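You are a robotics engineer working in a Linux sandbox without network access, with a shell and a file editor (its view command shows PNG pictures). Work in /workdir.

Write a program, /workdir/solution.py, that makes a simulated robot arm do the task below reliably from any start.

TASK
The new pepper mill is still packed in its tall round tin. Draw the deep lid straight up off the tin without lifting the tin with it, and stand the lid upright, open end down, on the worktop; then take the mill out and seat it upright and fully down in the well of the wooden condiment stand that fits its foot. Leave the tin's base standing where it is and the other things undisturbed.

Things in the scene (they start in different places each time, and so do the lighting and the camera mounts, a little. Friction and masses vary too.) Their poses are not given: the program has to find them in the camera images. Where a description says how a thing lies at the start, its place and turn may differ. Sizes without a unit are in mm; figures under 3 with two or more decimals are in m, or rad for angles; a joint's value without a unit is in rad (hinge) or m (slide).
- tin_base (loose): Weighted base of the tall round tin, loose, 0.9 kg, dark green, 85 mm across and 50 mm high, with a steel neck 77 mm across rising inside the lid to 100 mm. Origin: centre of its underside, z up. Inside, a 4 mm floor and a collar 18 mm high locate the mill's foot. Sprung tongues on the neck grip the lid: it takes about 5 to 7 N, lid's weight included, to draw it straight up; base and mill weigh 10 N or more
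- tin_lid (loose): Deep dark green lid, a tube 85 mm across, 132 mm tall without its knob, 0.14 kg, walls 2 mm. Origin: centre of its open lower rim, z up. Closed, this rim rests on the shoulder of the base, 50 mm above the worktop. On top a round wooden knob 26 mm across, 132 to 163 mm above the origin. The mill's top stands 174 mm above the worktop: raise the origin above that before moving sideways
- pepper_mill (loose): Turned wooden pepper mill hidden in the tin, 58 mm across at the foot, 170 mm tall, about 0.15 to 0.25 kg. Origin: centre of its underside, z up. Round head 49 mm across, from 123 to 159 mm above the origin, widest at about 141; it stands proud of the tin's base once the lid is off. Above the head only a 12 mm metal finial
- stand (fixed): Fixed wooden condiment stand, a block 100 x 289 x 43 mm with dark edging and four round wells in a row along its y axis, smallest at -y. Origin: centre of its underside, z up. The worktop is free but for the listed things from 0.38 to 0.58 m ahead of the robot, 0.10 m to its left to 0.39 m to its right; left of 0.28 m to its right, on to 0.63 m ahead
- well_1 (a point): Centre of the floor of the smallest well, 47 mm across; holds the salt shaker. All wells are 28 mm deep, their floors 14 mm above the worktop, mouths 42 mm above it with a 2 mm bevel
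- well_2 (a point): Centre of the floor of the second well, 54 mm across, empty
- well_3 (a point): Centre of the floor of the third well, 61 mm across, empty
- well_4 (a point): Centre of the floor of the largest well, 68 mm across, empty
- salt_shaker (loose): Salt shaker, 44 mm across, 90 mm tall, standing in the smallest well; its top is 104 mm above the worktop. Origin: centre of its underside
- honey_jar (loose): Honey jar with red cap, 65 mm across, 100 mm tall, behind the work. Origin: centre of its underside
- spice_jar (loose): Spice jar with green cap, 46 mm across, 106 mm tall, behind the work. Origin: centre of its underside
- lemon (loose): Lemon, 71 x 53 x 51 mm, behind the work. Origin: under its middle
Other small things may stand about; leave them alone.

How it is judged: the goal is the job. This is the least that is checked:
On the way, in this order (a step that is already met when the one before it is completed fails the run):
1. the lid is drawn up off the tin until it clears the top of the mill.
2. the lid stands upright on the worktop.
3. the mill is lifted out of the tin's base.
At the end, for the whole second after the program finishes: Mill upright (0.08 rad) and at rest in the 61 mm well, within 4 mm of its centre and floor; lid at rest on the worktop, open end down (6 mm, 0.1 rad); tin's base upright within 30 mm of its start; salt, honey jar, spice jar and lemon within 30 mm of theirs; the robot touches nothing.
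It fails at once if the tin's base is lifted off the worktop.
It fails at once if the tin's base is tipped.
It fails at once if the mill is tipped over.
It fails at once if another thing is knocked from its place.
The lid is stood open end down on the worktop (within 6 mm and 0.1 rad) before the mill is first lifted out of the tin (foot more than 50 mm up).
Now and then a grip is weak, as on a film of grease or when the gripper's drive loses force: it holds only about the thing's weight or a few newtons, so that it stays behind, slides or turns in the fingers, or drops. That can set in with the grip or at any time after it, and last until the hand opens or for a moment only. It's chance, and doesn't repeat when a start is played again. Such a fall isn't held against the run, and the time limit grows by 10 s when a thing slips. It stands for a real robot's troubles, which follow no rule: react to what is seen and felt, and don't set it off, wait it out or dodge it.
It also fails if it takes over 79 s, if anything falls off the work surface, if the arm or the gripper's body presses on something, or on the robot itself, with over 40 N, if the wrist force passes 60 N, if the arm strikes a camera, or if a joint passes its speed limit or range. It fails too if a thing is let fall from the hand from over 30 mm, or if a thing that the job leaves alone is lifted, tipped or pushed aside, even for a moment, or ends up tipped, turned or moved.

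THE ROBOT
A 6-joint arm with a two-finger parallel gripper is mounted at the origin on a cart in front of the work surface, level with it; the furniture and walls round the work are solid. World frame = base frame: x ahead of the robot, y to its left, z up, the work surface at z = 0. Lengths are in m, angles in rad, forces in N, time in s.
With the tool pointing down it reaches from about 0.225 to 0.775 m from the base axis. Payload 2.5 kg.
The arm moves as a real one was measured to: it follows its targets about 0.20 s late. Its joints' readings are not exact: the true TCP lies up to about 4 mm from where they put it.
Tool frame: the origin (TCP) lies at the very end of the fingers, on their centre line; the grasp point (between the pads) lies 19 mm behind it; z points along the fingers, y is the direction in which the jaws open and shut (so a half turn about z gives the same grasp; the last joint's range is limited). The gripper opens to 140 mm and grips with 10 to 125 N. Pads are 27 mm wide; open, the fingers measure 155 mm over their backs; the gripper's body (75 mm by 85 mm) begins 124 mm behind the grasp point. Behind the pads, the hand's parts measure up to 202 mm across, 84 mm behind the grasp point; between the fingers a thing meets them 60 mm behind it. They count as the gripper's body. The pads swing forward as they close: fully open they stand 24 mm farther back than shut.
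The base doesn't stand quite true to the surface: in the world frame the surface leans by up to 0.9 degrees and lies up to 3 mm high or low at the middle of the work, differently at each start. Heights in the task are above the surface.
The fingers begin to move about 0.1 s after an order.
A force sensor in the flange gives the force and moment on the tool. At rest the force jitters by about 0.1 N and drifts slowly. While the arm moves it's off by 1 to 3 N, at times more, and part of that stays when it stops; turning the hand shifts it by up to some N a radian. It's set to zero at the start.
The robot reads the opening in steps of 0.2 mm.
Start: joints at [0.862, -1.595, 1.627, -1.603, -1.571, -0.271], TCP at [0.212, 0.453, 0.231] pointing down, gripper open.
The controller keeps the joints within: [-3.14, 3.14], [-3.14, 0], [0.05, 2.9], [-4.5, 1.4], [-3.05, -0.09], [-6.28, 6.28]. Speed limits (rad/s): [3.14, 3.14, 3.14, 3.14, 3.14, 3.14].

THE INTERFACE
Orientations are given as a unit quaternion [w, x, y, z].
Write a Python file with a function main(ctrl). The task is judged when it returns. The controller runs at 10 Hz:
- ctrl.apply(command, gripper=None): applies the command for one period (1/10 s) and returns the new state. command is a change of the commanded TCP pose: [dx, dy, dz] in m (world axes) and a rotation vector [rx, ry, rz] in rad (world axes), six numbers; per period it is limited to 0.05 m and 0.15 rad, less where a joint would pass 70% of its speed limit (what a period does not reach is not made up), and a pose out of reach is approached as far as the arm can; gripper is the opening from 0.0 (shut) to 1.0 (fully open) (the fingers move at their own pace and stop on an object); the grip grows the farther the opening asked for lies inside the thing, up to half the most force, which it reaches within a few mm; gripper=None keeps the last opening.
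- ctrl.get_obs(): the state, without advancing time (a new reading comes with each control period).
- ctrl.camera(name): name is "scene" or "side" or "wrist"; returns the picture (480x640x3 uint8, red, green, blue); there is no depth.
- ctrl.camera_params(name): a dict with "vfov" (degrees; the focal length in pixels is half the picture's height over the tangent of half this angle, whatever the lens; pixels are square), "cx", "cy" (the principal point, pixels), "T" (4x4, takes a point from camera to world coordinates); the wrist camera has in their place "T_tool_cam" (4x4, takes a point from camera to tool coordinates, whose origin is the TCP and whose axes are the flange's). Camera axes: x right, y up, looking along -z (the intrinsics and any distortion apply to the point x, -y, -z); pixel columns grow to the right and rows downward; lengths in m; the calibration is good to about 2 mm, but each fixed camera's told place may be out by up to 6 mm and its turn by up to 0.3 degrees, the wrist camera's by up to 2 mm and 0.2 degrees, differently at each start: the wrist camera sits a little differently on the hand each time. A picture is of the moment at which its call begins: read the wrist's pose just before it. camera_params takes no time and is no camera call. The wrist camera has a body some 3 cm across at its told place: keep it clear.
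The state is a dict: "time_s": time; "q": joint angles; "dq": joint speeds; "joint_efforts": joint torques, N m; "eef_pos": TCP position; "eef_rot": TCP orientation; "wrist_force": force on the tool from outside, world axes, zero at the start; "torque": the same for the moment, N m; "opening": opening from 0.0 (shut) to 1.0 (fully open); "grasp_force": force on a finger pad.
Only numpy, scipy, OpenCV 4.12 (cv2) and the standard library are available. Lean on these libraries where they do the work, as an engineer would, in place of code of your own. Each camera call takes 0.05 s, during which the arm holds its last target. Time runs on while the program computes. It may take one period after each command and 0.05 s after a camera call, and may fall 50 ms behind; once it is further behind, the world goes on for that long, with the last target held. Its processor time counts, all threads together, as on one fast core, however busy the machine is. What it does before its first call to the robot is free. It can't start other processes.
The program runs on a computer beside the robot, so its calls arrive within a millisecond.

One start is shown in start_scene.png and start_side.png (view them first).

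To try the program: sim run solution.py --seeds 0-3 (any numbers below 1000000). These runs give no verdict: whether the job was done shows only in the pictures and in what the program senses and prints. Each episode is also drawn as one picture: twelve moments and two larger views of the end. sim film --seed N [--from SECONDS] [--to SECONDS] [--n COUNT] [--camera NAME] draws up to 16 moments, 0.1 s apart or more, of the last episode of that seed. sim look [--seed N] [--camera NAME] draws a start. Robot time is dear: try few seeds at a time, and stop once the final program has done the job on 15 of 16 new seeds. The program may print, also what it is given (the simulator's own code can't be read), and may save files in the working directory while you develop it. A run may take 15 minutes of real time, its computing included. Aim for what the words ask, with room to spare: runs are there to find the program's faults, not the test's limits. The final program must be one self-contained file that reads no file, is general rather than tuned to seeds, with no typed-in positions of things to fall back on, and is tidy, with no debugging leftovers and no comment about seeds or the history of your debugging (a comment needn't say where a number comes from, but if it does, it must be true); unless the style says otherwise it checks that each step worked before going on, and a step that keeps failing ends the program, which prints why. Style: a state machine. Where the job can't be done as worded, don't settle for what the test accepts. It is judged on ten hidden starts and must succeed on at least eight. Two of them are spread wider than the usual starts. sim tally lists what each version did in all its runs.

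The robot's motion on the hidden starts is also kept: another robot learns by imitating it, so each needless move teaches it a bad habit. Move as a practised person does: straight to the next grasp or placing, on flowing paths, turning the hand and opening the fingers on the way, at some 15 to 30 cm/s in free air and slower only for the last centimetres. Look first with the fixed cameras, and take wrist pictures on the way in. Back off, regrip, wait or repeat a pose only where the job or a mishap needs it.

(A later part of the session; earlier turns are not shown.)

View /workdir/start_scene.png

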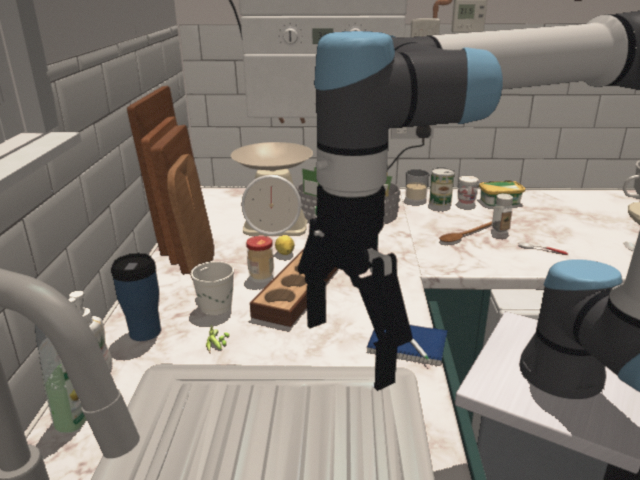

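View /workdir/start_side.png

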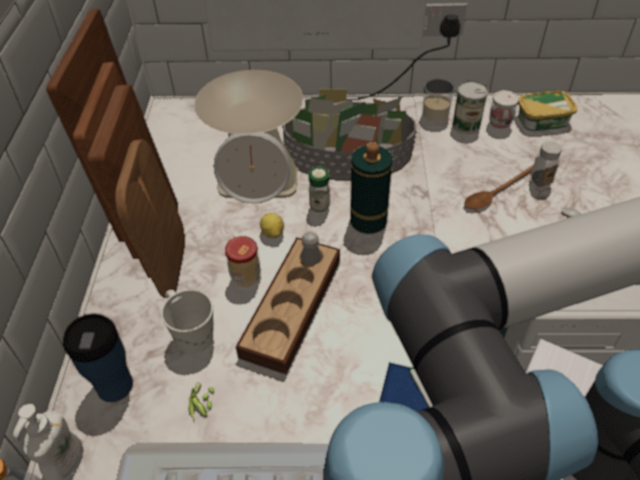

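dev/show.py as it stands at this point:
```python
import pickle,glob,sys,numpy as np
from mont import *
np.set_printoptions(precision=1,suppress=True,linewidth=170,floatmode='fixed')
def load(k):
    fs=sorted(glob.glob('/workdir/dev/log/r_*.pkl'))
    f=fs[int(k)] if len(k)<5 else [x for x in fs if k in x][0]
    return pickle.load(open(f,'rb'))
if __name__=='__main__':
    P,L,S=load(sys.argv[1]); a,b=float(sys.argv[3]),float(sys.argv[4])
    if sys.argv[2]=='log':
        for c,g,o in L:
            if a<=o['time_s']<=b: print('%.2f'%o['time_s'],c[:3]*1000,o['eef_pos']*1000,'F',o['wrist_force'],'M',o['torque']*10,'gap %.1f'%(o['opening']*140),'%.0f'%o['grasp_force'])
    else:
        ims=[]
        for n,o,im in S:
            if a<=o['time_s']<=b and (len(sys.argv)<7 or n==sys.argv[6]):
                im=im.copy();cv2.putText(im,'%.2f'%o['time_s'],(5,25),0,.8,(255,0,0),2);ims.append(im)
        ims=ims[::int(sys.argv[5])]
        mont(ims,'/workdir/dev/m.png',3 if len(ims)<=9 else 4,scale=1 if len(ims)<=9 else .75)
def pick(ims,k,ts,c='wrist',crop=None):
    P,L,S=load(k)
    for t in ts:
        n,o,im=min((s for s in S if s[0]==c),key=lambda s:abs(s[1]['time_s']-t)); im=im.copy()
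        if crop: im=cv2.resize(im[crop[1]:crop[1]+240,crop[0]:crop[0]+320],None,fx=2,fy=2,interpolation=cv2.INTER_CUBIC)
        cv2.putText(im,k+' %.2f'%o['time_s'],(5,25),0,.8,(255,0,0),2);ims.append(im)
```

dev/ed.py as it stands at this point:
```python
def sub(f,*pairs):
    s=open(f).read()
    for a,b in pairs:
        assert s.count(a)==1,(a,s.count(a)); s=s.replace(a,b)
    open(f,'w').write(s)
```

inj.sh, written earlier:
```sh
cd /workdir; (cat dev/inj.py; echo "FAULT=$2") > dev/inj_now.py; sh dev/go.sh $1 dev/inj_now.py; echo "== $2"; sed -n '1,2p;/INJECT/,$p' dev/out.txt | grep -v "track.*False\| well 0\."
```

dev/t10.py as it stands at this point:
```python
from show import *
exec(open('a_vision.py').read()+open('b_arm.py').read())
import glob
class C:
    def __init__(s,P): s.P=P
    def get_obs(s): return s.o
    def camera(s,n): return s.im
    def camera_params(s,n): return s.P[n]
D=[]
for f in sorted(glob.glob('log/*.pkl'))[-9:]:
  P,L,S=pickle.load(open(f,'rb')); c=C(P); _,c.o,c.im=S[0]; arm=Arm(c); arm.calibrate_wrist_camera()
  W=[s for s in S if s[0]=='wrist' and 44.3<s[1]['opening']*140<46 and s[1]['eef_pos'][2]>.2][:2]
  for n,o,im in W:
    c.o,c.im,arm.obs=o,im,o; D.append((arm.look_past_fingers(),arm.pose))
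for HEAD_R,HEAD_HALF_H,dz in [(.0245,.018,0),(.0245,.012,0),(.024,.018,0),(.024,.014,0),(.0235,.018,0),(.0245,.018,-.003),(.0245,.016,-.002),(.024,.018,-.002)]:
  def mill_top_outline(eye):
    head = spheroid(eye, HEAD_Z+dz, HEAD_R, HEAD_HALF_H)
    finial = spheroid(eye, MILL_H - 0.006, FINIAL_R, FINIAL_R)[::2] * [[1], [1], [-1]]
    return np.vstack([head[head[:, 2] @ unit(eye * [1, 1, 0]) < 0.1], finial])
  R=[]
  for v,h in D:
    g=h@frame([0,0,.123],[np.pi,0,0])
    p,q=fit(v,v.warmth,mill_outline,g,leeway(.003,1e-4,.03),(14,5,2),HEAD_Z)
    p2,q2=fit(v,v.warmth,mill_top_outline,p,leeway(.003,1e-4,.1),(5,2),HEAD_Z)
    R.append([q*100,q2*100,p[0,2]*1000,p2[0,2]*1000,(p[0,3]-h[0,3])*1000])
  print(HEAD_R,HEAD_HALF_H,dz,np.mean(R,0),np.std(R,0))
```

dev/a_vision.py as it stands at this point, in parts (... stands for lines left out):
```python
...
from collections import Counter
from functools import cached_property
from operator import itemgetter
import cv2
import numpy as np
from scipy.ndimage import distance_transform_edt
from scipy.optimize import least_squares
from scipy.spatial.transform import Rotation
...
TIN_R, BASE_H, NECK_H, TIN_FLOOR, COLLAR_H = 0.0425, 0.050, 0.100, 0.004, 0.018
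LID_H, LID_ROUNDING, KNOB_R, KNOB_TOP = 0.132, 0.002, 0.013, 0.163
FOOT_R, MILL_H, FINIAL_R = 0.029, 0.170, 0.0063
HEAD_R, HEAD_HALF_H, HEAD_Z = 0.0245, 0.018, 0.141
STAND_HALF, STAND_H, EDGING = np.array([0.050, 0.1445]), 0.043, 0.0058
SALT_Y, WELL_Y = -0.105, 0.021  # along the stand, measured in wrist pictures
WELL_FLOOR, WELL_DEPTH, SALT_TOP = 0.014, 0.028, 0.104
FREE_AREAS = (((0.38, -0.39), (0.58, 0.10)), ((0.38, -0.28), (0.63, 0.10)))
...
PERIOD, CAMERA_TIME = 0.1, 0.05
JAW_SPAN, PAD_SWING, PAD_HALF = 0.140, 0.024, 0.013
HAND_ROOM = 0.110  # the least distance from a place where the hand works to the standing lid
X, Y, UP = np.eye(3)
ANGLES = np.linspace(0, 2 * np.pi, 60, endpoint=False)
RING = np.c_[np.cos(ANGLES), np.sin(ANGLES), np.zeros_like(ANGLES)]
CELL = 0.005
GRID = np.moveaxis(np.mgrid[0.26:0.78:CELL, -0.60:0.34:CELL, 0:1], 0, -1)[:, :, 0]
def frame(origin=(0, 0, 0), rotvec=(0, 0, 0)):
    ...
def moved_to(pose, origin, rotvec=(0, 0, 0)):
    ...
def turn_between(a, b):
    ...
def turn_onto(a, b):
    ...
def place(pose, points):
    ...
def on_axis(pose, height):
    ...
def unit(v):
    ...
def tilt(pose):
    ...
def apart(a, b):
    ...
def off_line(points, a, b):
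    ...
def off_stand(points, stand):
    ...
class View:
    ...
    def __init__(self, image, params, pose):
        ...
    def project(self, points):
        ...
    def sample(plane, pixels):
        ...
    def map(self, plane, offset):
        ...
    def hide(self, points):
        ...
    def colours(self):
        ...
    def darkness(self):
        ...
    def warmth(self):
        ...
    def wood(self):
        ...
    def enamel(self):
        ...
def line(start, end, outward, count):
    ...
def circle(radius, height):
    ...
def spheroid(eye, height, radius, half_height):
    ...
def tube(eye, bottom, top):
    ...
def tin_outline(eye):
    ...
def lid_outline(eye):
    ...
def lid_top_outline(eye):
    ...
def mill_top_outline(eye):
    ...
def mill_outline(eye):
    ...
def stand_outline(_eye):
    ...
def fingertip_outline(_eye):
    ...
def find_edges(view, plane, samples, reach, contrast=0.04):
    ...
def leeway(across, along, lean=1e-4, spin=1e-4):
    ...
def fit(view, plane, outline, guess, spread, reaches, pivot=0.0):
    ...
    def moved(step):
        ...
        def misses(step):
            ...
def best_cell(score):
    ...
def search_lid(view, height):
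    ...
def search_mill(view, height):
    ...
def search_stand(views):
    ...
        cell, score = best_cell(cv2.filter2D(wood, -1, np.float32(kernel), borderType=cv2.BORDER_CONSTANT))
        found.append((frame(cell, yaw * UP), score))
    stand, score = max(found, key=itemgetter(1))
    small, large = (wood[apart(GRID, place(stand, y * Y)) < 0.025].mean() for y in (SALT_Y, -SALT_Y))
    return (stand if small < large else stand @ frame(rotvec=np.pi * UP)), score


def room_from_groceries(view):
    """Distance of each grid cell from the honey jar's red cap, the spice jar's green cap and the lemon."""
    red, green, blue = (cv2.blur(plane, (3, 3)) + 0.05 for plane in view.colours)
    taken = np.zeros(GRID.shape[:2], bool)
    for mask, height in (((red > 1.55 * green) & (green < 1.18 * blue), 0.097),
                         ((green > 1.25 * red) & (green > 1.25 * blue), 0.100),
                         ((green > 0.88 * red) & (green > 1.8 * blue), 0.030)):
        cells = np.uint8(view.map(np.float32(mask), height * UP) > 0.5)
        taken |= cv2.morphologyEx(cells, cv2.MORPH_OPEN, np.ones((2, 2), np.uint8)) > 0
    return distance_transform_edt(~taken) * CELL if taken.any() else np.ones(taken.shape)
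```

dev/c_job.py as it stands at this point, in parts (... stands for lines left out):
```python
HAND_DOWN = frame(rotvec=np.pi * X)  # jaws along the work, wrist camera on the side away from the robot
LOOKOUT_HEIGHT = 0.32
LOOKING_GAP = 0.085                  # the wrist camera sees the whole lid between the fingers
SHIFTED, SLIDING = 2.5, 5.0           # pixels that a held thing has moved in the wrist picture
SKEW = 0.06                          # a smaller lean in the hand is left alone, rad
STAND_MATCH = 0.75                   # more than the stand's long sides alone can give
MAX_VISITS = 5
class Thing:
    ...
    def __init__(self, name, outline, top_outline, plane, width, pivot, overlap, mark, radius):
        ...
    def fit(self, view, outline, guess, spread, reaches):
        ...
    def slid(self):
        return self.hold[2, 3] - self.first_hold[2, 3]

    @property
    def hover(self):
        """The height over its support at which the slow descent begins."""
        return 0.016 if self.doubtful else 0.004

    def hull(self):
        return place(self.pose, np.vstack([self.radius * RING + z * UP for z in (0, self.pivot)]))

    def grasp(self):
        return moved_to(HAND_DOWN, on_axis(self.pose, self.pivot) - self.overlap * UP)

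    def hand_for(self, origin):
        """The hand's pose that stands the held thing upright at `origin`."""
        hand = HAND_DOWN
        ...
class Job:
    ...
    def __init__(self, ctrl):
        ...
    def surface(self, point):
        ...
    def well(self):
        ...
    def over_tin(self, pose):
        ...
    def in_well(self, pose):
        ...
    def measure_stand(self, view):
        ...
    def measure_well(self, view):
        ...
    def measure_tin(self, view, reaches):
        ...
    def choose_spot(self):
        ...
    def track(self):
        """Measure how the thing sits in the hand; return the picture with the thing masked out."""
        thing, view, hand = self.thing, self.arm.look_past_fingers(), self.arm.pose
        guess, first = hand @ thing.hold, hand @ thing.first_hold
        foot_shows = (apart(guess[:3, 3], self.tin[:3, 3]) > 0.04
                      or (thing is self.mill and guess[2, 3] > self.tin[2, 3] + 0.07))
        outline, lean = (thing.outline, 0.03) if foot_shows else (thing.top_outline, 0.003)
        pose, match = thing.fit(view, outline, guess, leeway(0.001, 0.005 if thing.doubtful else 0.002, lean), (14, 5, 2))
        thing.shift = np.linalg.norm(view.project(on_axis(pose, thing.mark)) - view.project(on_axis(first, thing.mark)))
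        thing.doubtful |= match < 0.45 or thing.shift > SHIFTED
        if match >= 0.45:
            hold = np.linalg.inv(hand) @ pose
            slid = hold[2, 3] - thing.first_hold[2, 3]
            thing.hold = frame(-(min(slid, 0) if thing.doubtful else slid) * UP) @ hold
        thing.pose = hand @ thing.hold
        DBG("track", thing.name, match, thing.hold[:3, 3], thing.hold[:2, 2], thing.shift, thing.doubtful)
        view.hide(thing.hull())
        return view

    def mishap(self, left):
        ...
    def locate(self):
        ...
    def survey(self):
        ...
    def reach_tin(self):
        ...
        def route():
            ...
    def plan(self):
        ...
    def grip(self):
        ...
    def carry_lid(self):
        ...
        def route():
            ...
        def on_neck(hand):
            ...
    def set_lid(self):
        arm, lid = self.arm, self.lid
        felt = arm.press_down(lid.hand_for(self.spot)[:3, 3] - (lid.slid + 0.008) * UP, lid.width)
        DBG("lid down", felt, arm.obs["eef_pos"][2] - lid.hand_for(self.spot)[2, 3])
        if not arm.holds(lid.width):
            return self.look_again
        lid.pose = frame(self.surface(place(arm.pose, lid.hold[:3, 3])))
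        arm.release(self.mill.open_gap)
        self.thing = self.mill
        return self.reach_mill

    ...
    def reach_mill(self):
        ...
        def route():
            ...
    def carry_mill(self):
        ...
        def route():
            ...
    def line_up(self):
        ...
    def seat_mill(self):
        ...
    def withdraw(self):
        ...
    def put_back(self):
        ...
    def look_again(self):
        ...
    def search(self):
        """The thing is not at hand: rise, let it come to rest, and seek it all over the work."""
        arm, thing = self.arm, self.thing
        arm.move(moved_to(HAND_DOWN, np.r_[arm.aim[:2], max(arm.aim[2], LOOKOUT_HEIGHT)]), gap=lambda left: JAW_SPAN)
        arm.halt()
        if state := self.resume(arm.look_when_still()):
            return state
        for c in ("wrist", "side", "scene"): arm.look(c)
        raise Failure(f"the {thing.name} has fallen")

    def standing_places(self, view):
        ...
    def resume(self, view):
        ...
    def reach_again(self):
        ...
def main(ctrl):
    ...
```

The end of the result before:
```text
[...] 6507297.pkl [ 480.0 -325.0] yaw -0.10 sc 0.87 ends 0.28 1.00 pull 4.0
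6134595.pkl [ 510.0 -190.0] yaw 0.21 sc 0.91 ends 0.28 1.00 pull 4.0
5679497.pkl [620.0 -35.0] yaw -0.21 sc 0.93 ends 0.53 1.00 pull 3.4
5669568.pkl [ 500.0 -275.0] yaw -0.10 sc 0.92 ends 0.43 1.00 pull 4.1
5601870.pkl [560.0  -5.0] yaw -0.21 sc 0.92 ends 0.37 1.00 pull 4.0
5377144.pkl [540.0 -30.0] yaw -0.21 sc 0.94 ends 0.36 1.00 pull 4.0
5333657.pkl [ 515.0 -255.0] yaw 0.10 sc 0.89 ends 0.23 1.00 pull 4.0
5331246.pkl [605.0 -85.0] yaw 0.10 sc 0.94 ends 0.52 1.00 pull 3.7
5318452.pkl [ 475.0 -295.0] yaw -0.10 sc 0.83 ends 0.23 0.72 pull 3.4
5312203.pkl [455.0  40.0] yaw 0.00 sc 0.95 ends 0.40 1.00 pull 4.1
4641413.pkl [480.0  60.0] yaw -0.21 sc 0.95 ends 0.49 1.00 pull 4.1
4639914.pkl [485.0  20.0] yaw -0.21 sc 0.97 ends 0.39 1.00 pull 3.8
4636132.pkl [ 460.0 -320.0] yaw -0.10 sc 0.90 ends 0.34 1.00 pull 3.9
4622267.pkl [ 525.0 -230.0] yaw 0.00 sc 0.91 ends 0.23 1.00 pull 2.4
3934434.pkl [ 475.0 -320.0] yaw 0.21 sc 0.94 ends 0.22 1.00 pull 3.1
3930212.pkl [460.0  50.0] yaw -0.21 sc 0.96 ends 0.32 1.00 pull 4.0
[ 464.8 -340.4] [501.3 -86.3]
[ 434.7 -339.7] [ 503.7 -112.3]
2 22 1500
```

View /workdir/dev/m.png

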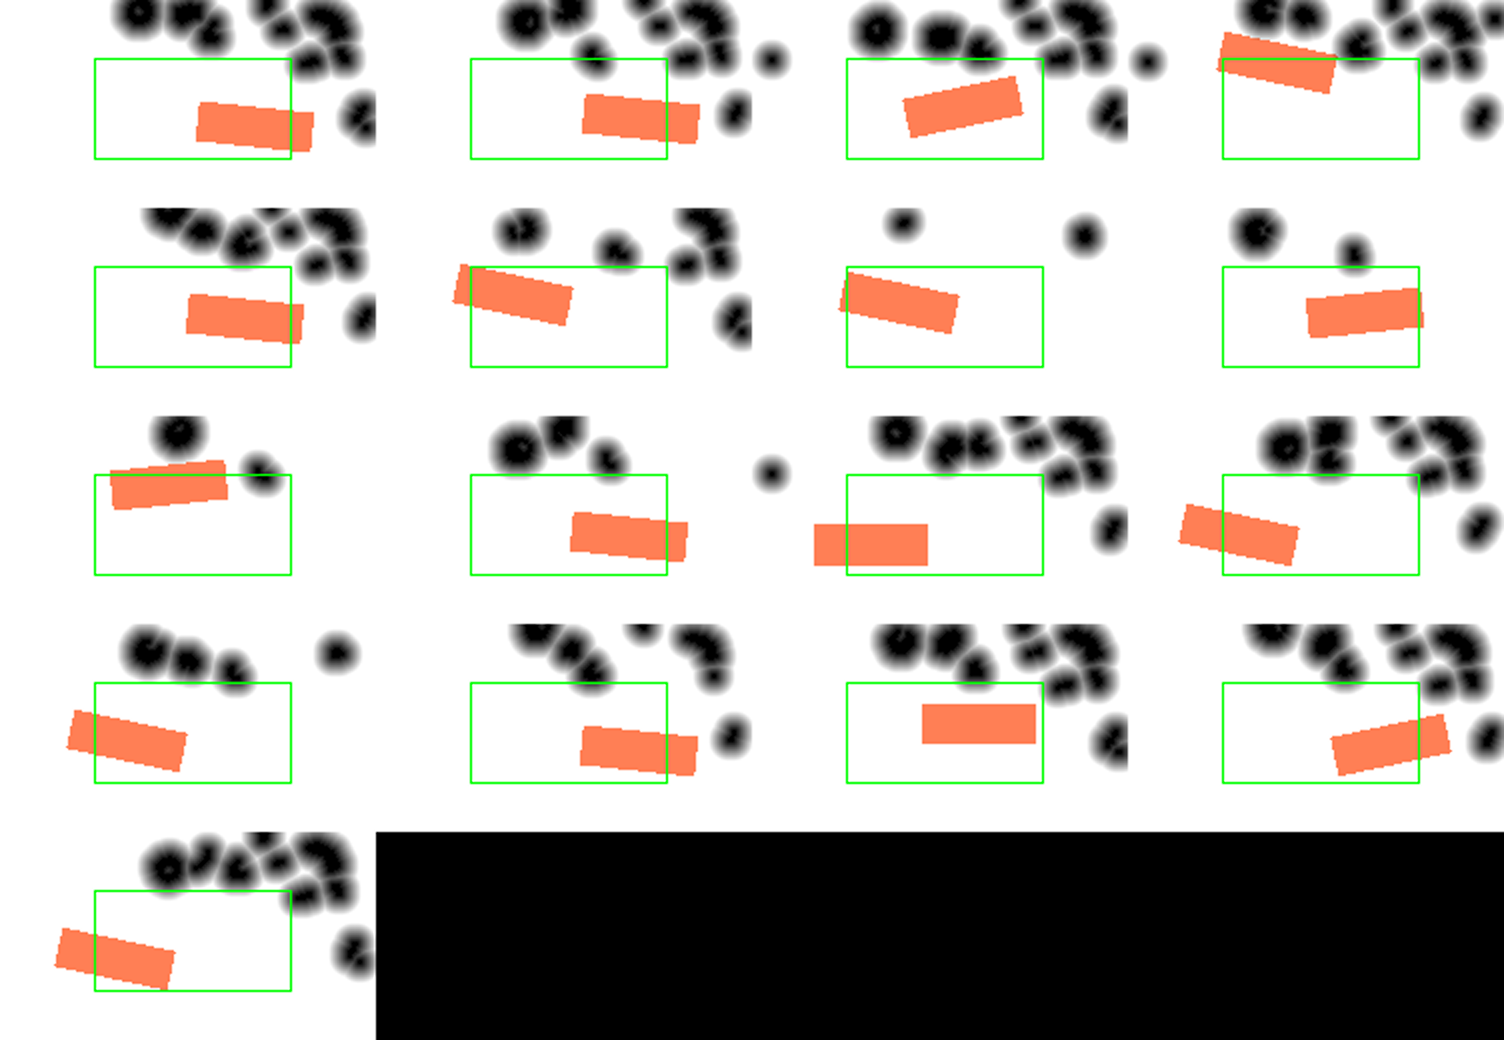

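```bash
cd /workdir/dev; cat > t12.py <<'E'
from show import *
exec(open('a_vision.py').read())
import glob
seen=set();ims=[]
for f in sorted(glob.glob('log/*.pkl'))[::-1]:
  P,L,S=pickle.load(open(f,'rb')); key=round(P['side']['T'][0,3],5)
  if key in seen: continue
  seen.add(key); im=S[1][2]; v=View(im,P['side'],P['side']['T'])
  r,g,b=(cv2.blur(p,(3,3))+.05 for p in v.colours); o=im.copy()
  o[(r>1.35*g)&(g<1.12*b)]=(255,0,255);o[(g>1.13*r)&(g>1.17*b)]=(0,255,0);o[(g>.85*r)&(g>1.55*b)]=(0,0,255)
  ims.append(o[120:380,170:470])
mont(ims,'m.png',6)
E
python3 t12.py
```

View /workdir/dev/m.png

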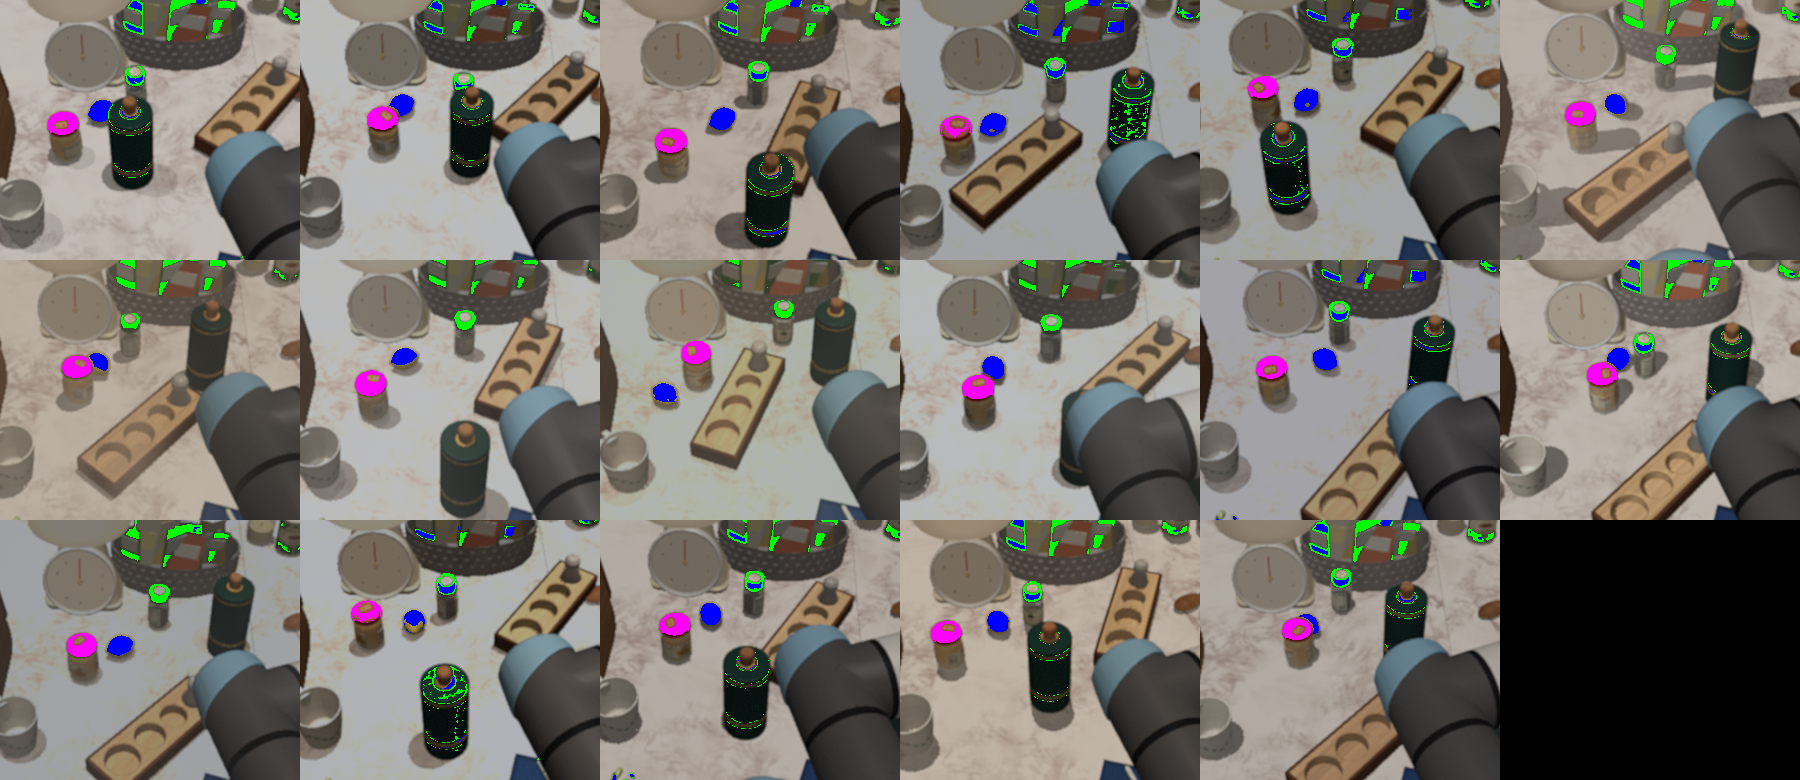

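```bash
cd /workdir/dev; python3 - <<'E'
from ed import sub
sub('a_vision.py',
('(red > 1.55 * green) & (green < 1.18 * blue)','(red > 1.35 * green) & (green < 1.12 * blue)'),
('(green > 1.25 * red) & (green > 1.25 * blue)','(green > 1.13 * red) & (green > 1.17 * blue)'),
('(green > 0.88 * red) & (green > 1.8 * blue)','(green > 0.85 * red) & (green > 1.55 * blue)'),
('np.float32(mask)','np.float32(mask * view.usable)'),
('def room_from_groceries(view):','def room_from_groceries(view, tin):'),
('''    red, green, blue = (cv2.blur''','''    view.hide(cylinder(tin, TIN_R + 0.012, BASE_H + KNOB_TOP))
    red, green, blue = (cv2.blur'''),
('def unit(','''def cylinder(pose, radius, height):
    return place(pose, np.vstack([radius * RING, radius * RING + height * UP]))


def unit('''))
sub('c_job.py',
('room_from_groceries(view)','room_from_groceries(view, self.tin)'),
('''    def hull(self):
        return place(self.pose, np.vstack([self.radius * RING + z * UP for z in (0, self.pivot)]))

''',''),
('view.hide(thing.hull())','view.hide(cylinder(thing.pose, thing.radius, thing.pivot))'),
('''        for c in ("wrist", "side", "scene"): arm.look(c)
        raise Failure(f"the {thing.name} has fallen")''','''        raise Failure(f"the {thing.name} is not standing anywhere in view, and a fallen one cannot be set up again")'''),
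('rise, let it come to rest, and seek it all over the work.','rise for a wider view and look once more.'),
('''        felt = arm.press_down(lid.hand_for''','''        arm.press_down(lid.hand_for'''),
('DBG("lid down", felt,','DBG("lid down",'),
)
E
cat > build.sh <<'E'
cd /workdir; cat dev/a_vision.py dev/b_arm.py dev/c_job.py | grep -v 'DBG(' > solution.py
E
sh build.sh; cd ..; wc solution.py; awk 'length>120{print FILENAME": "FNR}' solution.py; python3 -m pyflakes solution.py; sed -n '/^# -* the job/,$p' solution.py
```

```text
  984  5422 45461 solution.py
solution.py: 666
solution.py: 714
# ---------------------------------------------------------------- the job

HAND_DOWN = frame(rotvec=np.pi * X)  # jaws along the work, wrist camera on the side away from the robot
LOOKOUT_HEIGHT = 0.32
LOOKING_GAP = 0.085                  # the wrist camera sees the whole lid between the fingers
SHIFTED, SLIDING = 2.5, 5.0           # pixels that a held thing has moved in the wrist picture
SKEW = 0.06                          # a smaller lean in the hand is left alone, rad
STAND_MATCH = 0.75                   # more than the stand's long sides alone can give
MAX_VISITS = 5


class Thing:
    """The lid or the mill: how to see and grip it, where it is, and how it sits in the hand.

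    The pads take it at `pivot` up its axis, where it is `width` across, and reach `overlap` past that.
    `mark` is the height of the feature that shows best whether it moves in the fingers.
    """

    def __init__(self, name, outline, top_outline, plane, width, pivot, overlap, mark, radius):
        self.name, self.outline, self.top_outline, self.plane = name, outline, top_outline, plane
        self.width, self.pivot, self.overlap, self.mark, self.radius = width, pivot, overlap, mark, radius
        self.open_gap = width + 0.026
        self.pose = None                      # in the world
        self.hold = self.first_hold = None    # in the hand: now, and when gripped
        self.first_gap = self.shift = 0.0
        self.doubtful = False                 # it may hang lower than measured

    def fit(self, view, outline, guess, spread, reaches):
        return fit(view, getattr(view, self.plane), outline, guess, spread, reaches, self.pivot)

    @property
    def slid(self):
        return self.hold[2, 3] - self.first_hold[2, 3]

    @property
    def hover(self):
        """The height over its support at which the slow descent begins."""
        return 0.016 if self.doubtful else 0.004

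    def grasp(self):
        return moved_to(HAND_DOWN, on_axis(self.pose, self.pivot) - self.overlap * UP)

    def hand_for(self, origin):
        """The hand's pose that stands the held thing upright at `origin`."""
        hand = HAND_DOWN
        if tilt(hand @ self.hold) > SKEW:
            hand = frame(rotvec=turn_onto((hand @ self.hold)[:3, 2], UP)) @ hand
        return frame(origin - place(hand, self.hold[:3, 3])) @ hand


class Job:
    """The state machine. Each state does one step, checks it, and returns the next state."""

    def __init__(self, ctrl):
        self.arm = Arm(ctrl)
        self.lid = Thing("lid", lid_outline, lid_top_outline, "darkness",
                         width=2 * KNOB_R, pivot=0.150, overlap=0.009, mark=LID_H, radius=TIN_R)
        self.mill = Thing("mill", mill_outline, mill_top_outline, "warmth",
                          width=2 * HEAD_R, pivot=HEAD_Z, overlap=0.019, mark=MILL_H - FINIAL_R, radius=FOOT_R)
        self.thing = self.lid  # the one being handled
        self.tin = self.stand = self.spot = self.picked_at = None
        self.side_views, self.wrist_views = [], []
        self.well_seen = False
        self.well_offset = np.zeros(3)

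    # ---- what is known of the scene

    def surface(self, point):
        """The worktop under a point, from the height and lean of the tin standing on it."""
        base, normal = self.tin[:3, 3], self.tin[:3, 2]
        return np.r_[point[:2], base[2] - (point - base)[:2] @ normal[:2] / normal[2]]

    @property
    def well(self):
        return place(self.stand, WELL_Y * Y + WELL_FLOOR * UP)

    def over_tin(self, pose):
        return apart(pose[:3, 3], self.tin[:3, 3]) < 0.025

    def in_well(self, pose):
        return apart(on_axis(pose, HEAD_Z), self.well) < 0.010 and pose[2, 3] < self.well[2] + WELL_DEPTH / 2

    def measure_stand(self, view):
        """Fit the stand's edging; until the well has been seen from near, also try it shifted lengthwise."""
        guess = moved_to(self.stand, self.surface(self.stand[:3, 3]), turn_onto(self.stand[:3, 2], self.tin[:3, 2]))
        fits = []
        for shift in (0, -0.015, 0.015):
            fits.append(fit(view, view.colours[0], stand_outline, guess @ frame(shift * Y),
                            leeway(0.02, 0.004, 0.001, 0.1), (8, 3, 2) if self.well_seen else (16, 5, 2), STAND_H))
            if self.well_seen or fits[-1][1] > STAND_MATCH:
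                break
        return max(fits, key=itemgetter(1))

    def measure_well(self, view):
        pose, match = self.measure_stand(view)
        if match > STAND_MATCH:
            self.stand, self.well_seen = pose, True

    def measure_tin(self, view, reaches):
        """Fit the closed tin, and with it the lid, the mill inside and the worktop's lean; tell if it showed."""
        guess = frame(on_axis(self.lid.pose, self.lid.pivot) - self.lid.pivot * UP)
        pose, match = self.lid.fit(view, tin_outline, guess, leeway(0.02, 0.004, 0.01), reaches)
        if match > 0.6:
            self.lid.pose, self.tin = pose, pose @ frame(-BASE_H * UP)
            self.mill.pose = self.tin @ frame(TIN_FLOOR * UP)
        return match > 0.6

    def choose_spot(self):
        """The nearest place for the lid that keeps clear of everything, and of the mill's way if it can."""
        free = np.zeros(GRID.shape[:2], bool)
        for low, high in FREE_AREAS:
            free |= np.all((GRID[..., :2] >= low) & (GRID[..., :2] <= high), axis=-1)
        room = np.min([room_from_groceries(view, self.tin) for view in self.side_views], axis=0)
        tin = self.tin[:3, 3]
        margins = [(distance_transform_edt(free) * CELL - TIN_R - CELL, 0.005),  # what there is, what is wanted
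                   (off_stand(GRID, self.stand) - TIN_R - 0.012, 0.020),
                   (room - TIN_R - 0.015, 0.020),
                   (np.minimum(apart(GRID, tin), apart(GRID, self.well)) - HAND_ROOM, 0.025)]
        cost = apart(GRID, tin) + 8 * np.maximum(0.105 - off_line(GRID, tin, self.well), 0)
        for margin, wanted in margins:
            cost += np.where(margin < 0, np.inf, 6 * np.maximum(wanted - margin, 0))
        spot, score = best_cell(-cost)
        if np.isinf(score):
            raise Failure("there is no free place for the lid")
        return self.surface(spot)

    def track(self):
        """Measure how the thing sits in the hand; return the picture with the thing masked out."""
        thing, view, hand = self.thing, self.arm.look_past_fingers(), self.arm.pose
        guess, first = hand @ thing.hold, hand @ thing.first_hold
        foot_shows = (apart(guess[:3, 3], self.tin[:3, 3]) > 0.04
                      or (thing is self.mill and guess[2, 3] > self.tin[2, 3] + 0.07))
        outline, lean = (thing.outline, 0.03) if foot_shows else (thing.top_outline, 0.003)
        pose, match = thing.fit(view, outline, guess, leeway(0.001, 0.005 if thing.doubtful else 0.002, lean), (14, 5, 2))
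        thing.shift = np.linalg.norm(view.project(on_axis(pose, thing.mark)) - view.project(on_axis(first, thing.mark)))
        thing.doubtful |= match < 0.45 or thing.shift > SHIFTED
        if match >= 0.45:
            hold = np.linalg.inv(hand) @ pose
            slid = hold[2, 3] - thing.first_hold[2, 3]
            thing.hold = frame(-(min(slid, 0) if thing.doubtful else slid) * UP) @ hold
        thing.pose = hand @ thing.hold
        view.hide(cylinder(thing.pose, thing.radius, thing.pivot))
        return view

    def mishap(self, left):
        """While carrying: the state that deals with what has gone wrong, if anything has."""
        arm, thing = self.arm, self.thing
        if not arm.holds(thing.width):
            print(f"The {thing.name} slipped out of the fingers.")
            return self.look_again
        weak = arm.obs["grasp_force"] < FIRM_GRIP or thing.shift > SLIDING
        thing.doubtful |= weak or abs(arm.gap - thing.first_gap) > 0.0009
        if weak and apart(arm.aim, self.picked_at) < 0.008 and left > 0.05:
            print(f"The grip on the {thing.name} is weak; setting it back.")
            return self.put_back
        if np.linalg.norm(arm.force) > BUMP_FORCE:
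            arm.halt()
            if left > 0.03:
                raise Failure(f"the {thing.name} struck something on the way")
            return self.set_lid if thing is self.lid else self.seat_mill
        return None

    # ---- the lid

    def locate(self):
        self.arm.calibrate_wrist_camera()
        self.side_views.append(self.arm.look("side"))
        self.lid.pose, score = search_lid(self.side_views[0], BASE_H)
        return self.reach_tin if score > 0.7 else self.survey

    def survey(self):
        """The tin is hidden behind the arm: head for the middle of the work until the wrist camera sees it."""
        arm = self.arm
        goal = moved_to(HAND_DOWN, np.r_[np.mean(FREE_AREAS[0], axis=0), LOOKOUT_HEIGHT])
        path = rounded([arm.aim, goal[:3, 3]], [])
        for count, left in enumerate(arm.glide(lambda: (path, goal), turning=(0.0, 0.7))):
            if left < 0.42 and count % 2:
                self.lid.pose, score = search_lid(arm.look("wrist"), BASE_H)
                if score > 0.85:
                    return self.reach_tin
        arm.step()
        self.lid.pose, score = max((search_lid(arm.look(name), BASE_H) for name in ("wrist", "side")), key=itemgetter(1))
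        if score < 0.6:
            raise Failure("the tin is not to be seen")
        return self.reach_tin

    def reach_tin(self):
        arm, lid, start = self.arm, self.lid, self.arm.aim
        seen = False

        def route():
            goal = lid.grasp()
            return rounded([start, goal[:3, 3] + 0.125 * UP, goal[:3, 3]], [(0.13, 0.075)]), goal

        steps = arm.glide(route, lambda left: LOOKING_GAP, end_speed=0.03)
        for count, left in enumerate(steps):
            arm.tare()
            if 0.005 < left < 0.24 and count % 2:
                self.wrist_views.append(arm.look_past_fingers())
                seen |= self.measure_tin(self.wrist_views[-1], (10, 4, 2) if seen else (24, 8, 3, 2))
            if left < 0.06 and not seen:
                arm.halt()
                return self.survey
        self.measure_tin(arm.look_past_fingers(), (6, 2))
        arm.step(lid.grasp(), lid.width + 0.010)
        return self.plan

    def plan(self):
        """Find the stand and a place for the lid while the arm settles at the knob."""
        self.side_views.append(self.arm.look("side"))
        self.stand, score = search_stand(self.side_views + self.wrist_views[:2])
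        if score < 0.6:
            raise Failure("the stand is not to be seen")
        self.arm.step(gap=self.lid.width + 0.004)
        pose, match = self.measure_stand(min(self.wrist_views, key=lambda view: apart(view.eye, self.stand[:3, 3])))
        if match > 0.65:
            self.stand = pose
        self.spot = self.choose_spot()
        return self.grip

    def grip(self):
        arm, thing = self.arm, self.thing
        arm.grip(thing.width)
        if not arm.holds(thing.width):
            print(f"The fingers closed to {arm.gap * 1000:.0f} mm, not on the {thing.name}.")
            return self.look_again
        pose, match = thing.fit(arm.look_past_fingers(), thing.top_outline, thing.pose,
                                leeway(0.003, 1e-4, 0.003 if thing is self.lid else 0.02), (10, 4, 2))
        if match < 0.3:
            print(f"The {thing.name} does not sit in the fingers as expected.")
            return self.look_again
        thing.doubtful = thing.hold is not None or match < 0.45
        thing.hold = thing.first_hold = np.linalg.inv(arm.pose) @ pose
        thing.first_gap, thing.shift = arm.gap, 0.0
        self.picked_at = arm.aim
        return self.carry_lid if thing is self.lid else self.carry_mill

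    def carry_lid(self):
        arm, lid, start = self.arm, self.lid, self.arm.aim
        neck_top, mill_top = self.tin[2, 3] + NECK_H, self.mill.pose[2, 3] + MILL_H

        def route():
            goal = lid.hand_for(self.spot + lid.hover * UP)
            return arch(start, goal[:3, 3], mill_top + 0.035 + lid.hold[2, 3], 0.025, 0.09), goal

        def on_neck(hand):
            return (hand[..., 2] - lid.hold[2, 3] < neck_top + 0.005) & (apart(hand, self.tin[:3, 3]) < 0.025)

        steps = arm.glide(route, limit=lambda path: np.where(on_neck(path), DRAW_SPEED, SPEED),
                          end_speed=CREEP, turning=(0.55, 0.9))
        for count, left in enumerate(steps):
            if on_neck(arm.obs["eef_pos"]) and -arm.force[2] > PULL_LIMIT:
                print("The lid binds on the neck; letting go.")
                return self.look_again
            if count % 3 == 1 and left > 0.004:
                self.track()
            if state := self.mishap(left):
                return state
        return self.set_lid

    def set_lid(self):
        arm, lid = self.arm, self.lid
        arm.press_down(lid.hand_for(self.spot)[:3, 3] - (lid.slid + 0.008) * UP, lid.width)
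        if not arm.holds(lid.width):
            return self.look_again
        lid.pose = frame(self.surface(place(arm.pose, lid.hold[:3, 3])))
        arm.release(self.mill.open_gap)
        self.thing = self.mill
        return self.reach_mill

    # ---- the mill

    def reach_mill(self):
        """Go over to the mill, making sure on the way that the lid stands."""
        arm, mill, lid, start = self.arm, self.mill, self.lid, self.arm.aim
        guess, seen, stands = mill.pose, False, apart(start, lid.pose[:3, 3]) > 0.02

        def route():
            goal = mill.grasp()
            return arch(start, goal[:3, 3], guess[2, 3] + MILL_H + 0.032, 0.030, 0.045), goal

        for count, left in enumerate(arm.glide(route, lambda left: mill.open_gap, end_speed=0.03)):
            if left > 0.02:
                arm.tare()
            if not stands and arm.obs["eef_pos"][2] > start[2] + 0.012:
                pose, match = lid.fit(arm.look_past_fingers(), lid_outline, lid.pose,
                                      leeway(0.005, 0.003, 0.02), (14, 5, 2))
                if match < 0.5 or tilt(pose) > 0.08:
                    print("The lid is not standing where it was set down.")
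                    self.thing = lid
                    return self.look_again
                lid.pose, stands = pose, True
            elif 0.004 < left < 0.06 and (count % 2 or not seen):
                pose, match = mill.fit(arm.look_past_fingers(), mill_top_outline, guess,
                                       leeway(0.005, 3e-4, 0.02), (16, 5, 2))
                if match > 0.5:
                    mill.pose, seen = pose, True
        return self.grip if seen else self.look_again

    def carry_mill(self):
        arm, mill, start = self.arm, self.mill, self.arm.aim
        clear = self.tin[2, 3] + SALT_TOP + 0.004
        if off_line(self.lid.pose[:3, 3], start, self.well) < TIN_R + FOOT_R + 0.015:
            clear = self.lid.pose[2, 3] + KNOB_TOP + 0.004
        self.well_offset[:] = 0

        def route():
            goal = mill.hand_for(self.well + (WELL_DEPTH + mill.hover) * UP)
            return arch(start, goal[:3, 3], clear + 0.025 + mill.hold[2, 3], 0.025, 0.06), goal

        for count, left in enumerate(arm.glide(route, end_speed=CREEP, turning=(0.4, 0.85))):
            if count % 2 and count > 1:
                view = self.track()
                if apart(arm.obs["eef_pos"], self.well) < 0.10:
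                    self.measure_well(view)
            if state := self.mishap(left):
                return state
        return self.seat_mill if self.well_seen else self.line_up

    def line_up(self):
        """Hold the mill just over the well, measure both afresh and bring them in line."""
        arm, mill = self.arm, self.mill
        arm.move(mill.hand_for(self.well + (WELL_DEPTH + mill.hover + 0.006) * UP))
        arm.step()
        view, self.well_seen = self.track(), False
        self.measure_well(view)
        if not self.well_seen:
            self.stand = search_stand([view] + self.side_views)[0]
            self.measure_well(view)
        if not self.well_seen:
            raise Failure("the well cannot be made out")
        arm.move(mill.hand_for(self.well + self.well_offset + (WELL_DEPTH + mill.hover) * UP), end_speed=CREEP)
        return self.seat_mill

    def seat_mill(self):
        """Lower the mill until it stops: on the well's floor, or on its mouth, which is too high to be mistaken."""
        arm, mill = self.arm, self.mill
        seated = mill.hand_for(self.well + self.well_offset)[:3, 3] - mill.slid * UP
        felt = arm.press_down(seated - 0.008 * UP, mill.width)
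        if not arm.holds(mill.width):
            return self.look_again
        if arm.obs["eef_pos"][2] > seated[2] + (0.019 if mill.doubtful else 0.012):
            print("The mill's foot caught on the well's mouth.")
            self.well_offset += 0.001 * unit(felt * [1, 1, 0])
            return self.line_up
        arm.release(mill.open_gap)
        return self.withdraw

    def withdraw(self):
        arm, mill = self.arm, self.mill
        height = max(arm.aim[2], self.well[2] + MILL_H + 0.025)
        arm.move(moved_to(arm.target, np.r_[arm.aim[:2], height]), gap=lambda left: mill.open_gap)
        pose, match = mill.fit(arm.look_past_fingers(), mill_top_outline, frame(self.well),
                               leeway(0.005, 0.003, 0.02), (14, 5, 2))
        if match < 0.5 or not self.in_well(pose):
            print("The mill does not look seated.")
            return self.look_again
        print("Done: the lid stands on the worktop and the mill is seated in its well.")
        return None

    # ---- after a mishap

    def put_back(self):
        """Lower a weakly held thing to where it was lifted from, so as to grip it afresh."""
        arm, thing = self.arm, self.thing
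        arm.step(moved_to(arm.target, np.r_[self.picked_at[:2], arm.obs["eef_pos"][2]]))
        if arm.holds(thing.width):
            self.track()
        rest = self.picked_at[2] + thing.slid
        catch = (NECK_H - BASE_H if thing is self.lid else COLLAR_H) if self.over_tin(thing.pose) else 0
        if arm.aim[2] > rest + catch + 0.012 and arm.holds(thing.width):
            arm.move(moved_to(arm.target, np.r_[arm.aim[:2], rest + catch + 0.010]), end_speed=CREEP)
        arm.press_down(np.r_[arm.aim[:2], rest + (catch if thing is self.lid else 0) - 0.003], thing.width)
        return self.look_again

    def look_again(self):
        """Open the hand and look whether the thing stands in view."""
        self.arm.halt(gap=LOOKING_GAP)
        return self.resume(self.arm.look_when_still()) or self.search

    def search(self):
        """The thing is not at hand: rise for a wider view and look once more."""
        arm, thing = self.arm, self.thing
        arm.move(moved_to(HAND_DOWN, np.r_[arm.aim[:2], max(arm.aim[2], LOOKOUT_HEIGHT)]), gap=lambda left: JAW_SPAN)
        arm.halt()
        if state := self.resume(arm.look_when_still()):
            return state
        raise Failure(f"the {thing.name} is not standing anywhere in view, and a fallen one cannot be set up again")

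    def standing_places(self, view):
        """Rough poses at which the thing may be standing: in or on the tin, on the stand, on the worktop."""
        ground = self.surface(self.arm.aim)[2]
        if self.thing is self.lid:
            places = [frame(on_axis(self.tin, z)) for z in np.arange(BASE_H, NECK_H + 0.01, 0.015)]
            search, levels = search_lid, {"stand": [WELL_FLOOR + WELL_DEPTH], "worktop": [0]}
        else:
            places, search = [], search_mill
            levels = {"tin": [TIN_FLOOR, COLLAR_H], "stand": [WELL_FLOOR, WELL_FLOOR + WELL_DEPTH], "worktop": [0]}
        for support, heights in levels.items():
            for height in heights:
                pose, score = search(view, ground + height)
                under = ("tin" if self.over_tin(pose) else
                         "stand" if off_stand(pose[:3, 3], self.stand) == 0 else "worktop")
                if score > 0.5 and under == support:
                    places.append(frame(self.surface(pose[:3, 3]) + height * UP))
        return places

    def resume(self, view):
        """If the thing is seen standing, note its pose and return the state to go on with."""
        thing = self.thing
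        fits = []
        for guess in self.standing_places(view):
            if thing is self.mill:
                fits.append(thing.fit(view, mill_top_outline, guess, leeway(0.01, 3e-4, 0.03), (16, 5, 2)))
            elif self.over_tin(guess):
                fits.append(thing.fit(view, lid_top_outline, guess, leeway(0.003, 0.01, 0.005), (14, 5, 2)))
            else:
                fits.append(thing.fit(view, lid_outline, guess, leeway(0.01, 0.003, 0.03), (20, 6, 2)))
        pose, match = max(fits, key=itemgetter(1), default=(None, 0.0))
        if match < 0.55 or tilt(pose) > 0.25:
            return None
        thing.pose, origin = pose, pose[:3, 3]
        if thing is self.mill:
            return self.withdraw if self.in_well(pose) else self.reach_again
        if (origin[2] < self.surface(origin)[2] + 0.008 and tilt(pose) < 0.08
                and min(apart(origin, self.tin[:3, 3]), apart(origin, self.well)) > HAND_ROOM):
            self.thing = self.mill
            return self.reach_mill
        return self.reach_again

    def reach_again(self):
        arm, thing, start = self.arm, self.thing, self.arm.aim
        goal = thing.grasp()
        height = self.tin[2, 3] + MILL_H + 0.045 if apart(start, goal[:3, 3]) > 0.012 else 0
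        path = arch(start, goal[:3, 3], height, 0.025, 0.025)
        for left in arm.glide(lambda: (path, goal), lambda left: thing.open_gap, end_speed=0.03):
            if left > 0.01:
                arm.tare()
        return self.grip


def main(ctrl):
    job = Job(ctrl)
    state, visits = job.locate, Counter()
    try:
        while state:
            visits[state, job.thing] += 1
            if visits[state, job.thing] > MAX_VISITS:
                raise Failure(f"step '{state.__name__}' keeps failing with the {job.thing.name}")
            state = state()
    except Failure as failure:
        print(f"Stopped: {failure}.")
```

```bash
cd /workdir/dev; python3 show.py 5862494 log 6.7 7.6 | cut -c1-130; python3 - <<'E'
from ed import sub
s=open('c_job.py').read()
def between(a,b):
    i=s.index(a); return s[i:s.index(b,i)]
sub('c_job.py',
(between('        rest = self.picked_at[2]','    def look_again'),'''        rest = catch = self.picked_at[2] - thing.first_hold[2, 3]  # where it stood, and where it may first touch
        if self.over_tin(thing.pose):
            heights = (BASE_H + 0.015, NECK_H) if thing is self.lid else (TIN_FLOOR, TIN_FLOOR + COLLAR_H)
            rest, catch = self.tin[2, 3] + np.array(heights)
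        hang = thing.hold[2, 3]
        if arm.aim[2] > catch + hang + 0.010 and arm.holds(thing.width):
            arm.move(moved_to(arm.target, np.r_[arm.aim[:2], catch + hang + 0.008]), end_speed=CREEP)
        arm.press_down(np.r_[arm.aim[:2], rest + hang - 0.003], thing.width)
        return self.look_again

'''),
('''LOOKOUT_HEIGHT)]), gap=lambda left: JAW_SPAN)
        arm.halt()''','''LOOKOUT_HEIGHT)]),
                 gap=lambda left: JAW_SPAN if left < 0.02 else LOOKING_GAP)
        arm.step()'''),
('5.0           # pixels','5.0          # pixels'),
('''        pose, match = thing.fit(view, outline, guess, leeway(0.001, 0.005 if thing.doubtful else 0.002, lean), (14, 5, 2))
''','''        spread = leeway(0.001, 0.005 if thing.doubtful else 0.002, lean)
        pose, match = thing.fit(view, outline, guess, spread, (14, 5, 2))
'''),
('''        self.lid.pose, score = max((search_lid(arm.look(name), BASE_H) for name in ("wrist", "side")), key=itemgetter(1))
''','''        views = [arm.look("wrist"), arm.look("side")]
        self.lid.pose, score = max((search_lid(view, BASE_H) for view in views), key=itemgetter(1))
'''),
('''        if match >= 0.45:
''','''        if match >= 0.45:  # a measured slide may raise the hand's goal, never lower it
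'''),
)
E
sh inj.sh 15 "('weak','lid',lambda r,z,t:z>.07)" | grep -v "track\| mill 0"; sh inj.sh 16 "('drop','mill',lambda r,z,t:z>.01)" | grep -v track; sh build.sh; awk 'length>120{print FILENAME": "FNR}' ../solution.py; sed -n '1,/^# -* the arm/p' ../solution.py | head -60
```

```text
6.70 [ 546.3 -107.9  244.4] [ 546.3 -107.9  246.9] F [ 0.3  1.7 -0.7] M [-0.7 -0.2  0.0] gap 22.5 12
6.80 [ 546.3 -107.9  243.0] [ 546.3 -107.9  245.5] F [ 0.7  2.1 -0.7] M [-0.8 -0.0  0.0] gap 22.5 12
6.90 [ 546.3 -107.9  241.6] [ 546.3 -107.9  244.1] F [ 0.4  2.1 -1.1] M [-0.9 -0.0  0.1] gap 22.5 12
7.00 [ 546.3 -107.9  240.2] [ 546.3 -107.9  242.7] F [ 0.6  2.2 -0.8] M [-0.9  0.1  0.1] gap 22.5 12
7.10 [ 546.3 -107.9  238.8] [ 546.3 -107.9  241.3] F [ 0.4  2.0 -0.7] M [-1.0  0.0  0.1] gap 22.5 12
7.20 [ 546.3 -107.9  237.4] [ 546.3 -107.9  239.9] F [ 0.2  1.9 -0.8] M [-0.9  0.0  0.1] gap 22.5 12
7.30 [ 546.3 -107.9  236.0] [ 546.3 -107.9  238.5] F [ 0.1  1.8 -1.0] M [-0.9 -0.2  0.2] gap 22.5 12
7.40 [ 546.3 -107.9  238.5] [ 546.3 -107.9  237.3] F [ 0.3  2.0 -1.0] M [-0.9 -0.1  0.2] gap 22.5 62
7.50 [ 546.3 -107.9  238.5] [ 546.3 -107.9  237.6] F [0.2 1.8 0.5] M [-0.8 -0.1  0.1] gap 45.0 0
7.60 [ 546.3 -107.9  238.5] [ 546.4 -107.9  238.1] F [0.2 1.7 0.6] M [-0.7  0.1  0.1] gap 69.8 0
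== ('weak','lid',lambda r,z,t:z>.07)
seed 15: ran (30.55 s)
  peaks (forces smoothed over 0.04 s; joint_speed as a share of its limit): {'wrist_N': 28.99, 'joint_speed': 0.27}
    INJECT 5.55 [ 0.00032661 -0.00023674  0.09394122]
    The grip on the lid is weak; setting it back.
    5.5 STATE put_back
    9.8 STATE look_again
    10.7 again 0.9107 [469.7 -221.5 45.4] [469.8 -221.8 195.4] [0.4 -2.1]
    10.7 again 0.9107 [469.7 -221.5 45.4] [469.8 -221.8 195.4] [0.4 -2.2]
    10.7 again 0.3571 [469.8 -221.5 78.2] [469.7 -221.7 228.2] [-0.5 -1.4]
    10.7 again 0.3250 [470.0 -221.5 88.7] [469.9 -221.6 238.7] [-0.6 -0.8]
    10.7 STATE reach_again
    11.1 STATE grip
    11.6 gripped 0.7440 [-0.2 -0.9 141.5]
    11.6 STATE carry_lid
    14.5 STATE set_lid
    16.0 lid down -0.0004
    16.2 STATE reach_mill
    16.6 lid stands 0.9853 [430.7 -90.2 -2.1] [-6.5 -13.3]
    17.8 STATE grip
    18.4 gripped 1.0000 [3.5 -4.4 122.7]
    18.4 STATE carry_mill
    The grip on the mill is weak; setting it back.
    18.4 STATE put_back
    18.7 STATE look_again
    19.6 again 0.9677 [470.9 -221.1 -0.8] [466.9 -224.9 140.1] [-28.2 -27.4]
    19.6 again 0.5161 [479.7 -223.8 13.3] [473.4 -224.3 154.1] [-44.6 -2.9]
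    19.6 STATE reach_again
    19.6 STATE grip
    20.2 gripped 1.0000 [4.2 -4.3 122.5]
    20.2 STATE carry_mill
    22.8 STATE seat_mill
    24.1 mill down [517.3 -389.0 11410.7] [0.9 -0.2 31.2]
    The mill's foot caught on the well's mouth.
    24.1 STATE line_up
    24.9 STATE seat_mill
    28.4 mill down [-1227.0 75.8 9605.5] [0.6 -0.1 4.5]
    28.6 STATE withdraw
    29.2 end 0.7419 [-0.2 -6.5 141.4]
    Done: the lid stands on the worktop and the mill is seated in its well.
    dev/log/r_216884032.pkl
seed 15 drawn, picture: /workdir/pics/film_36_15.png
1 run
== ('drop','mill',lambda r,z,t:z>.01)
seed 16: ran (23.4 s)
  peaks (forces smoothed over 0.04 s; joint_speed as a share of its limit): {'wrist_N': 24.72, 'joint_speed': 0.33}
    INJECT 10.35 [-4.70332709e-04 -5.60530547e-05  2.23568838e-02]
    The mill slipped out of the fingers.
    10.7 STATE look_again
    13.5 again 0.9677 [606.4 62.0 5.5] [602.5 63.2 146.4] [-27.6 8.6]
    13.5 again 0.7903 [613.5 64.1 19.5] [607.4 64.0 160.4] [-43.6 -0.7]
    13.5 STATE reach_again
    14.4 STATE grip
    14.9 gripped 0.8936 [4.4 1.5 122.7]
    14.9 STATE carry_mill
    17.8 STATE seat_mill
    21.2 mill down [-881.5 708.4 9527.2] [0.4 -0.1 2.2]
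    21.4 STATE withdraw
    22.1 end 0.8387 [-2.7 3.4 140.8]
    Done: the lid stands on the worktop and the mill is seated in its well.
    dev/log/r_217014344.pkl
seed 16 drawn, picture: /workdir/pics/film_37_16.png
1 run
"""Unpack a pepper mill: draw the lid off its tin, stand the lid down, seat the mill in its well.

The fixed side camera finds the things roughly. The wrist camera, calibrated on the fingertips,
refines them on the way in and tracks what is held. The force sensor ends each setting down.
Poses are 4x4 matrices in the world frame; lengths are in m.
"""
from collections import Counter
from functools import cached_property
from operator import itemgetter

import cv2
import numpy as np
from scipy.ndimage import distance_transform_edt
from scipy.optimize import least_squares
from scipy.spatial.transform import Rotation

cv2.setNumThreads(1)

# The things
TIN_R, BASE_H, NECK_H, TIN_FLOOR, COLLAR_H = 0.0425, 0.050, 0.100, 0.004, 0.018
LID_H, LID_ROUNDING, KNOB_R, KNOB_TOP = 0.132, 0.002, 0.013, 0.163
FOOT_R, MILL_H, FINIAL_R = 0.029, 0.170, 0.0063
HEAD_R, HEAD_HALF_H, HEAD_Z = 0.0245, 0.018, 0.141
STAND_HALF, STAND_H, EDGING = np.array([0.050, 0.1445]), 0.043, 0.0058
SALT_Y, WELL_Y = -0.105, 0.021  # along the stand, measured in wrist pictures
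WELL_FLOOR, WELL_DEPTH, SALT_TOP = 0.014, 0.028, 0.104
FREE_AREAS = (((0.38, -0.39), (0.58, 0.10)), ((0.38, -0.28), (0.63, 0.10)))

# The robot
PERIOD, CAMERA_TIME = 0.1, 0.05
JAW_SPAN, PAD_SWING, PAD_HALF = 0.140, 0.024, 0.013
HAND_ROOM = 0.110  # the least distance from a place where the hand works to the standing lid

X, Y, UP = np.eye(3)
ANGLES = np.linspace(0, 2 * np.pi, 60, endpoint=False)
RING = np.c_[np.cos(ANGLES), np.sin(ANGLES), np.zeros_like(ANGLES)]
CELL = 0.005
GRID = np.moveaxis(np.mgrid[0.26:0.78:CELL, -0.60:0.34:CELL, 0:1], 0, -1)[:, :, 0]


# ---------------------------------------------------------------- geometry

def frame(origin=(0, 0, 0), rotvec=(0, 0, 0)):
    pose = np.eye(4)
    pose[:3, :3] = cv2.Rodrigues(np.array(rotvec, float))[0]
    pose[:3, 3] = origin
    return pose


def moved_to(pose, origin, rotvec=(0, 0, 0)):
    """The pose at another origin, turned by `rotvec` in world axes."""
    result = frame(rotvec=rotvec) @ pose
    result[:3, 3] = origin
    return result


def turn_between(a, b):
    """The rotation vector, in world axes, that takes pose a's axes to pose b's."""
    return Rotation.from_matrix(b[:3, :3] @ a[:3, :3].T).as_rotvec()
```

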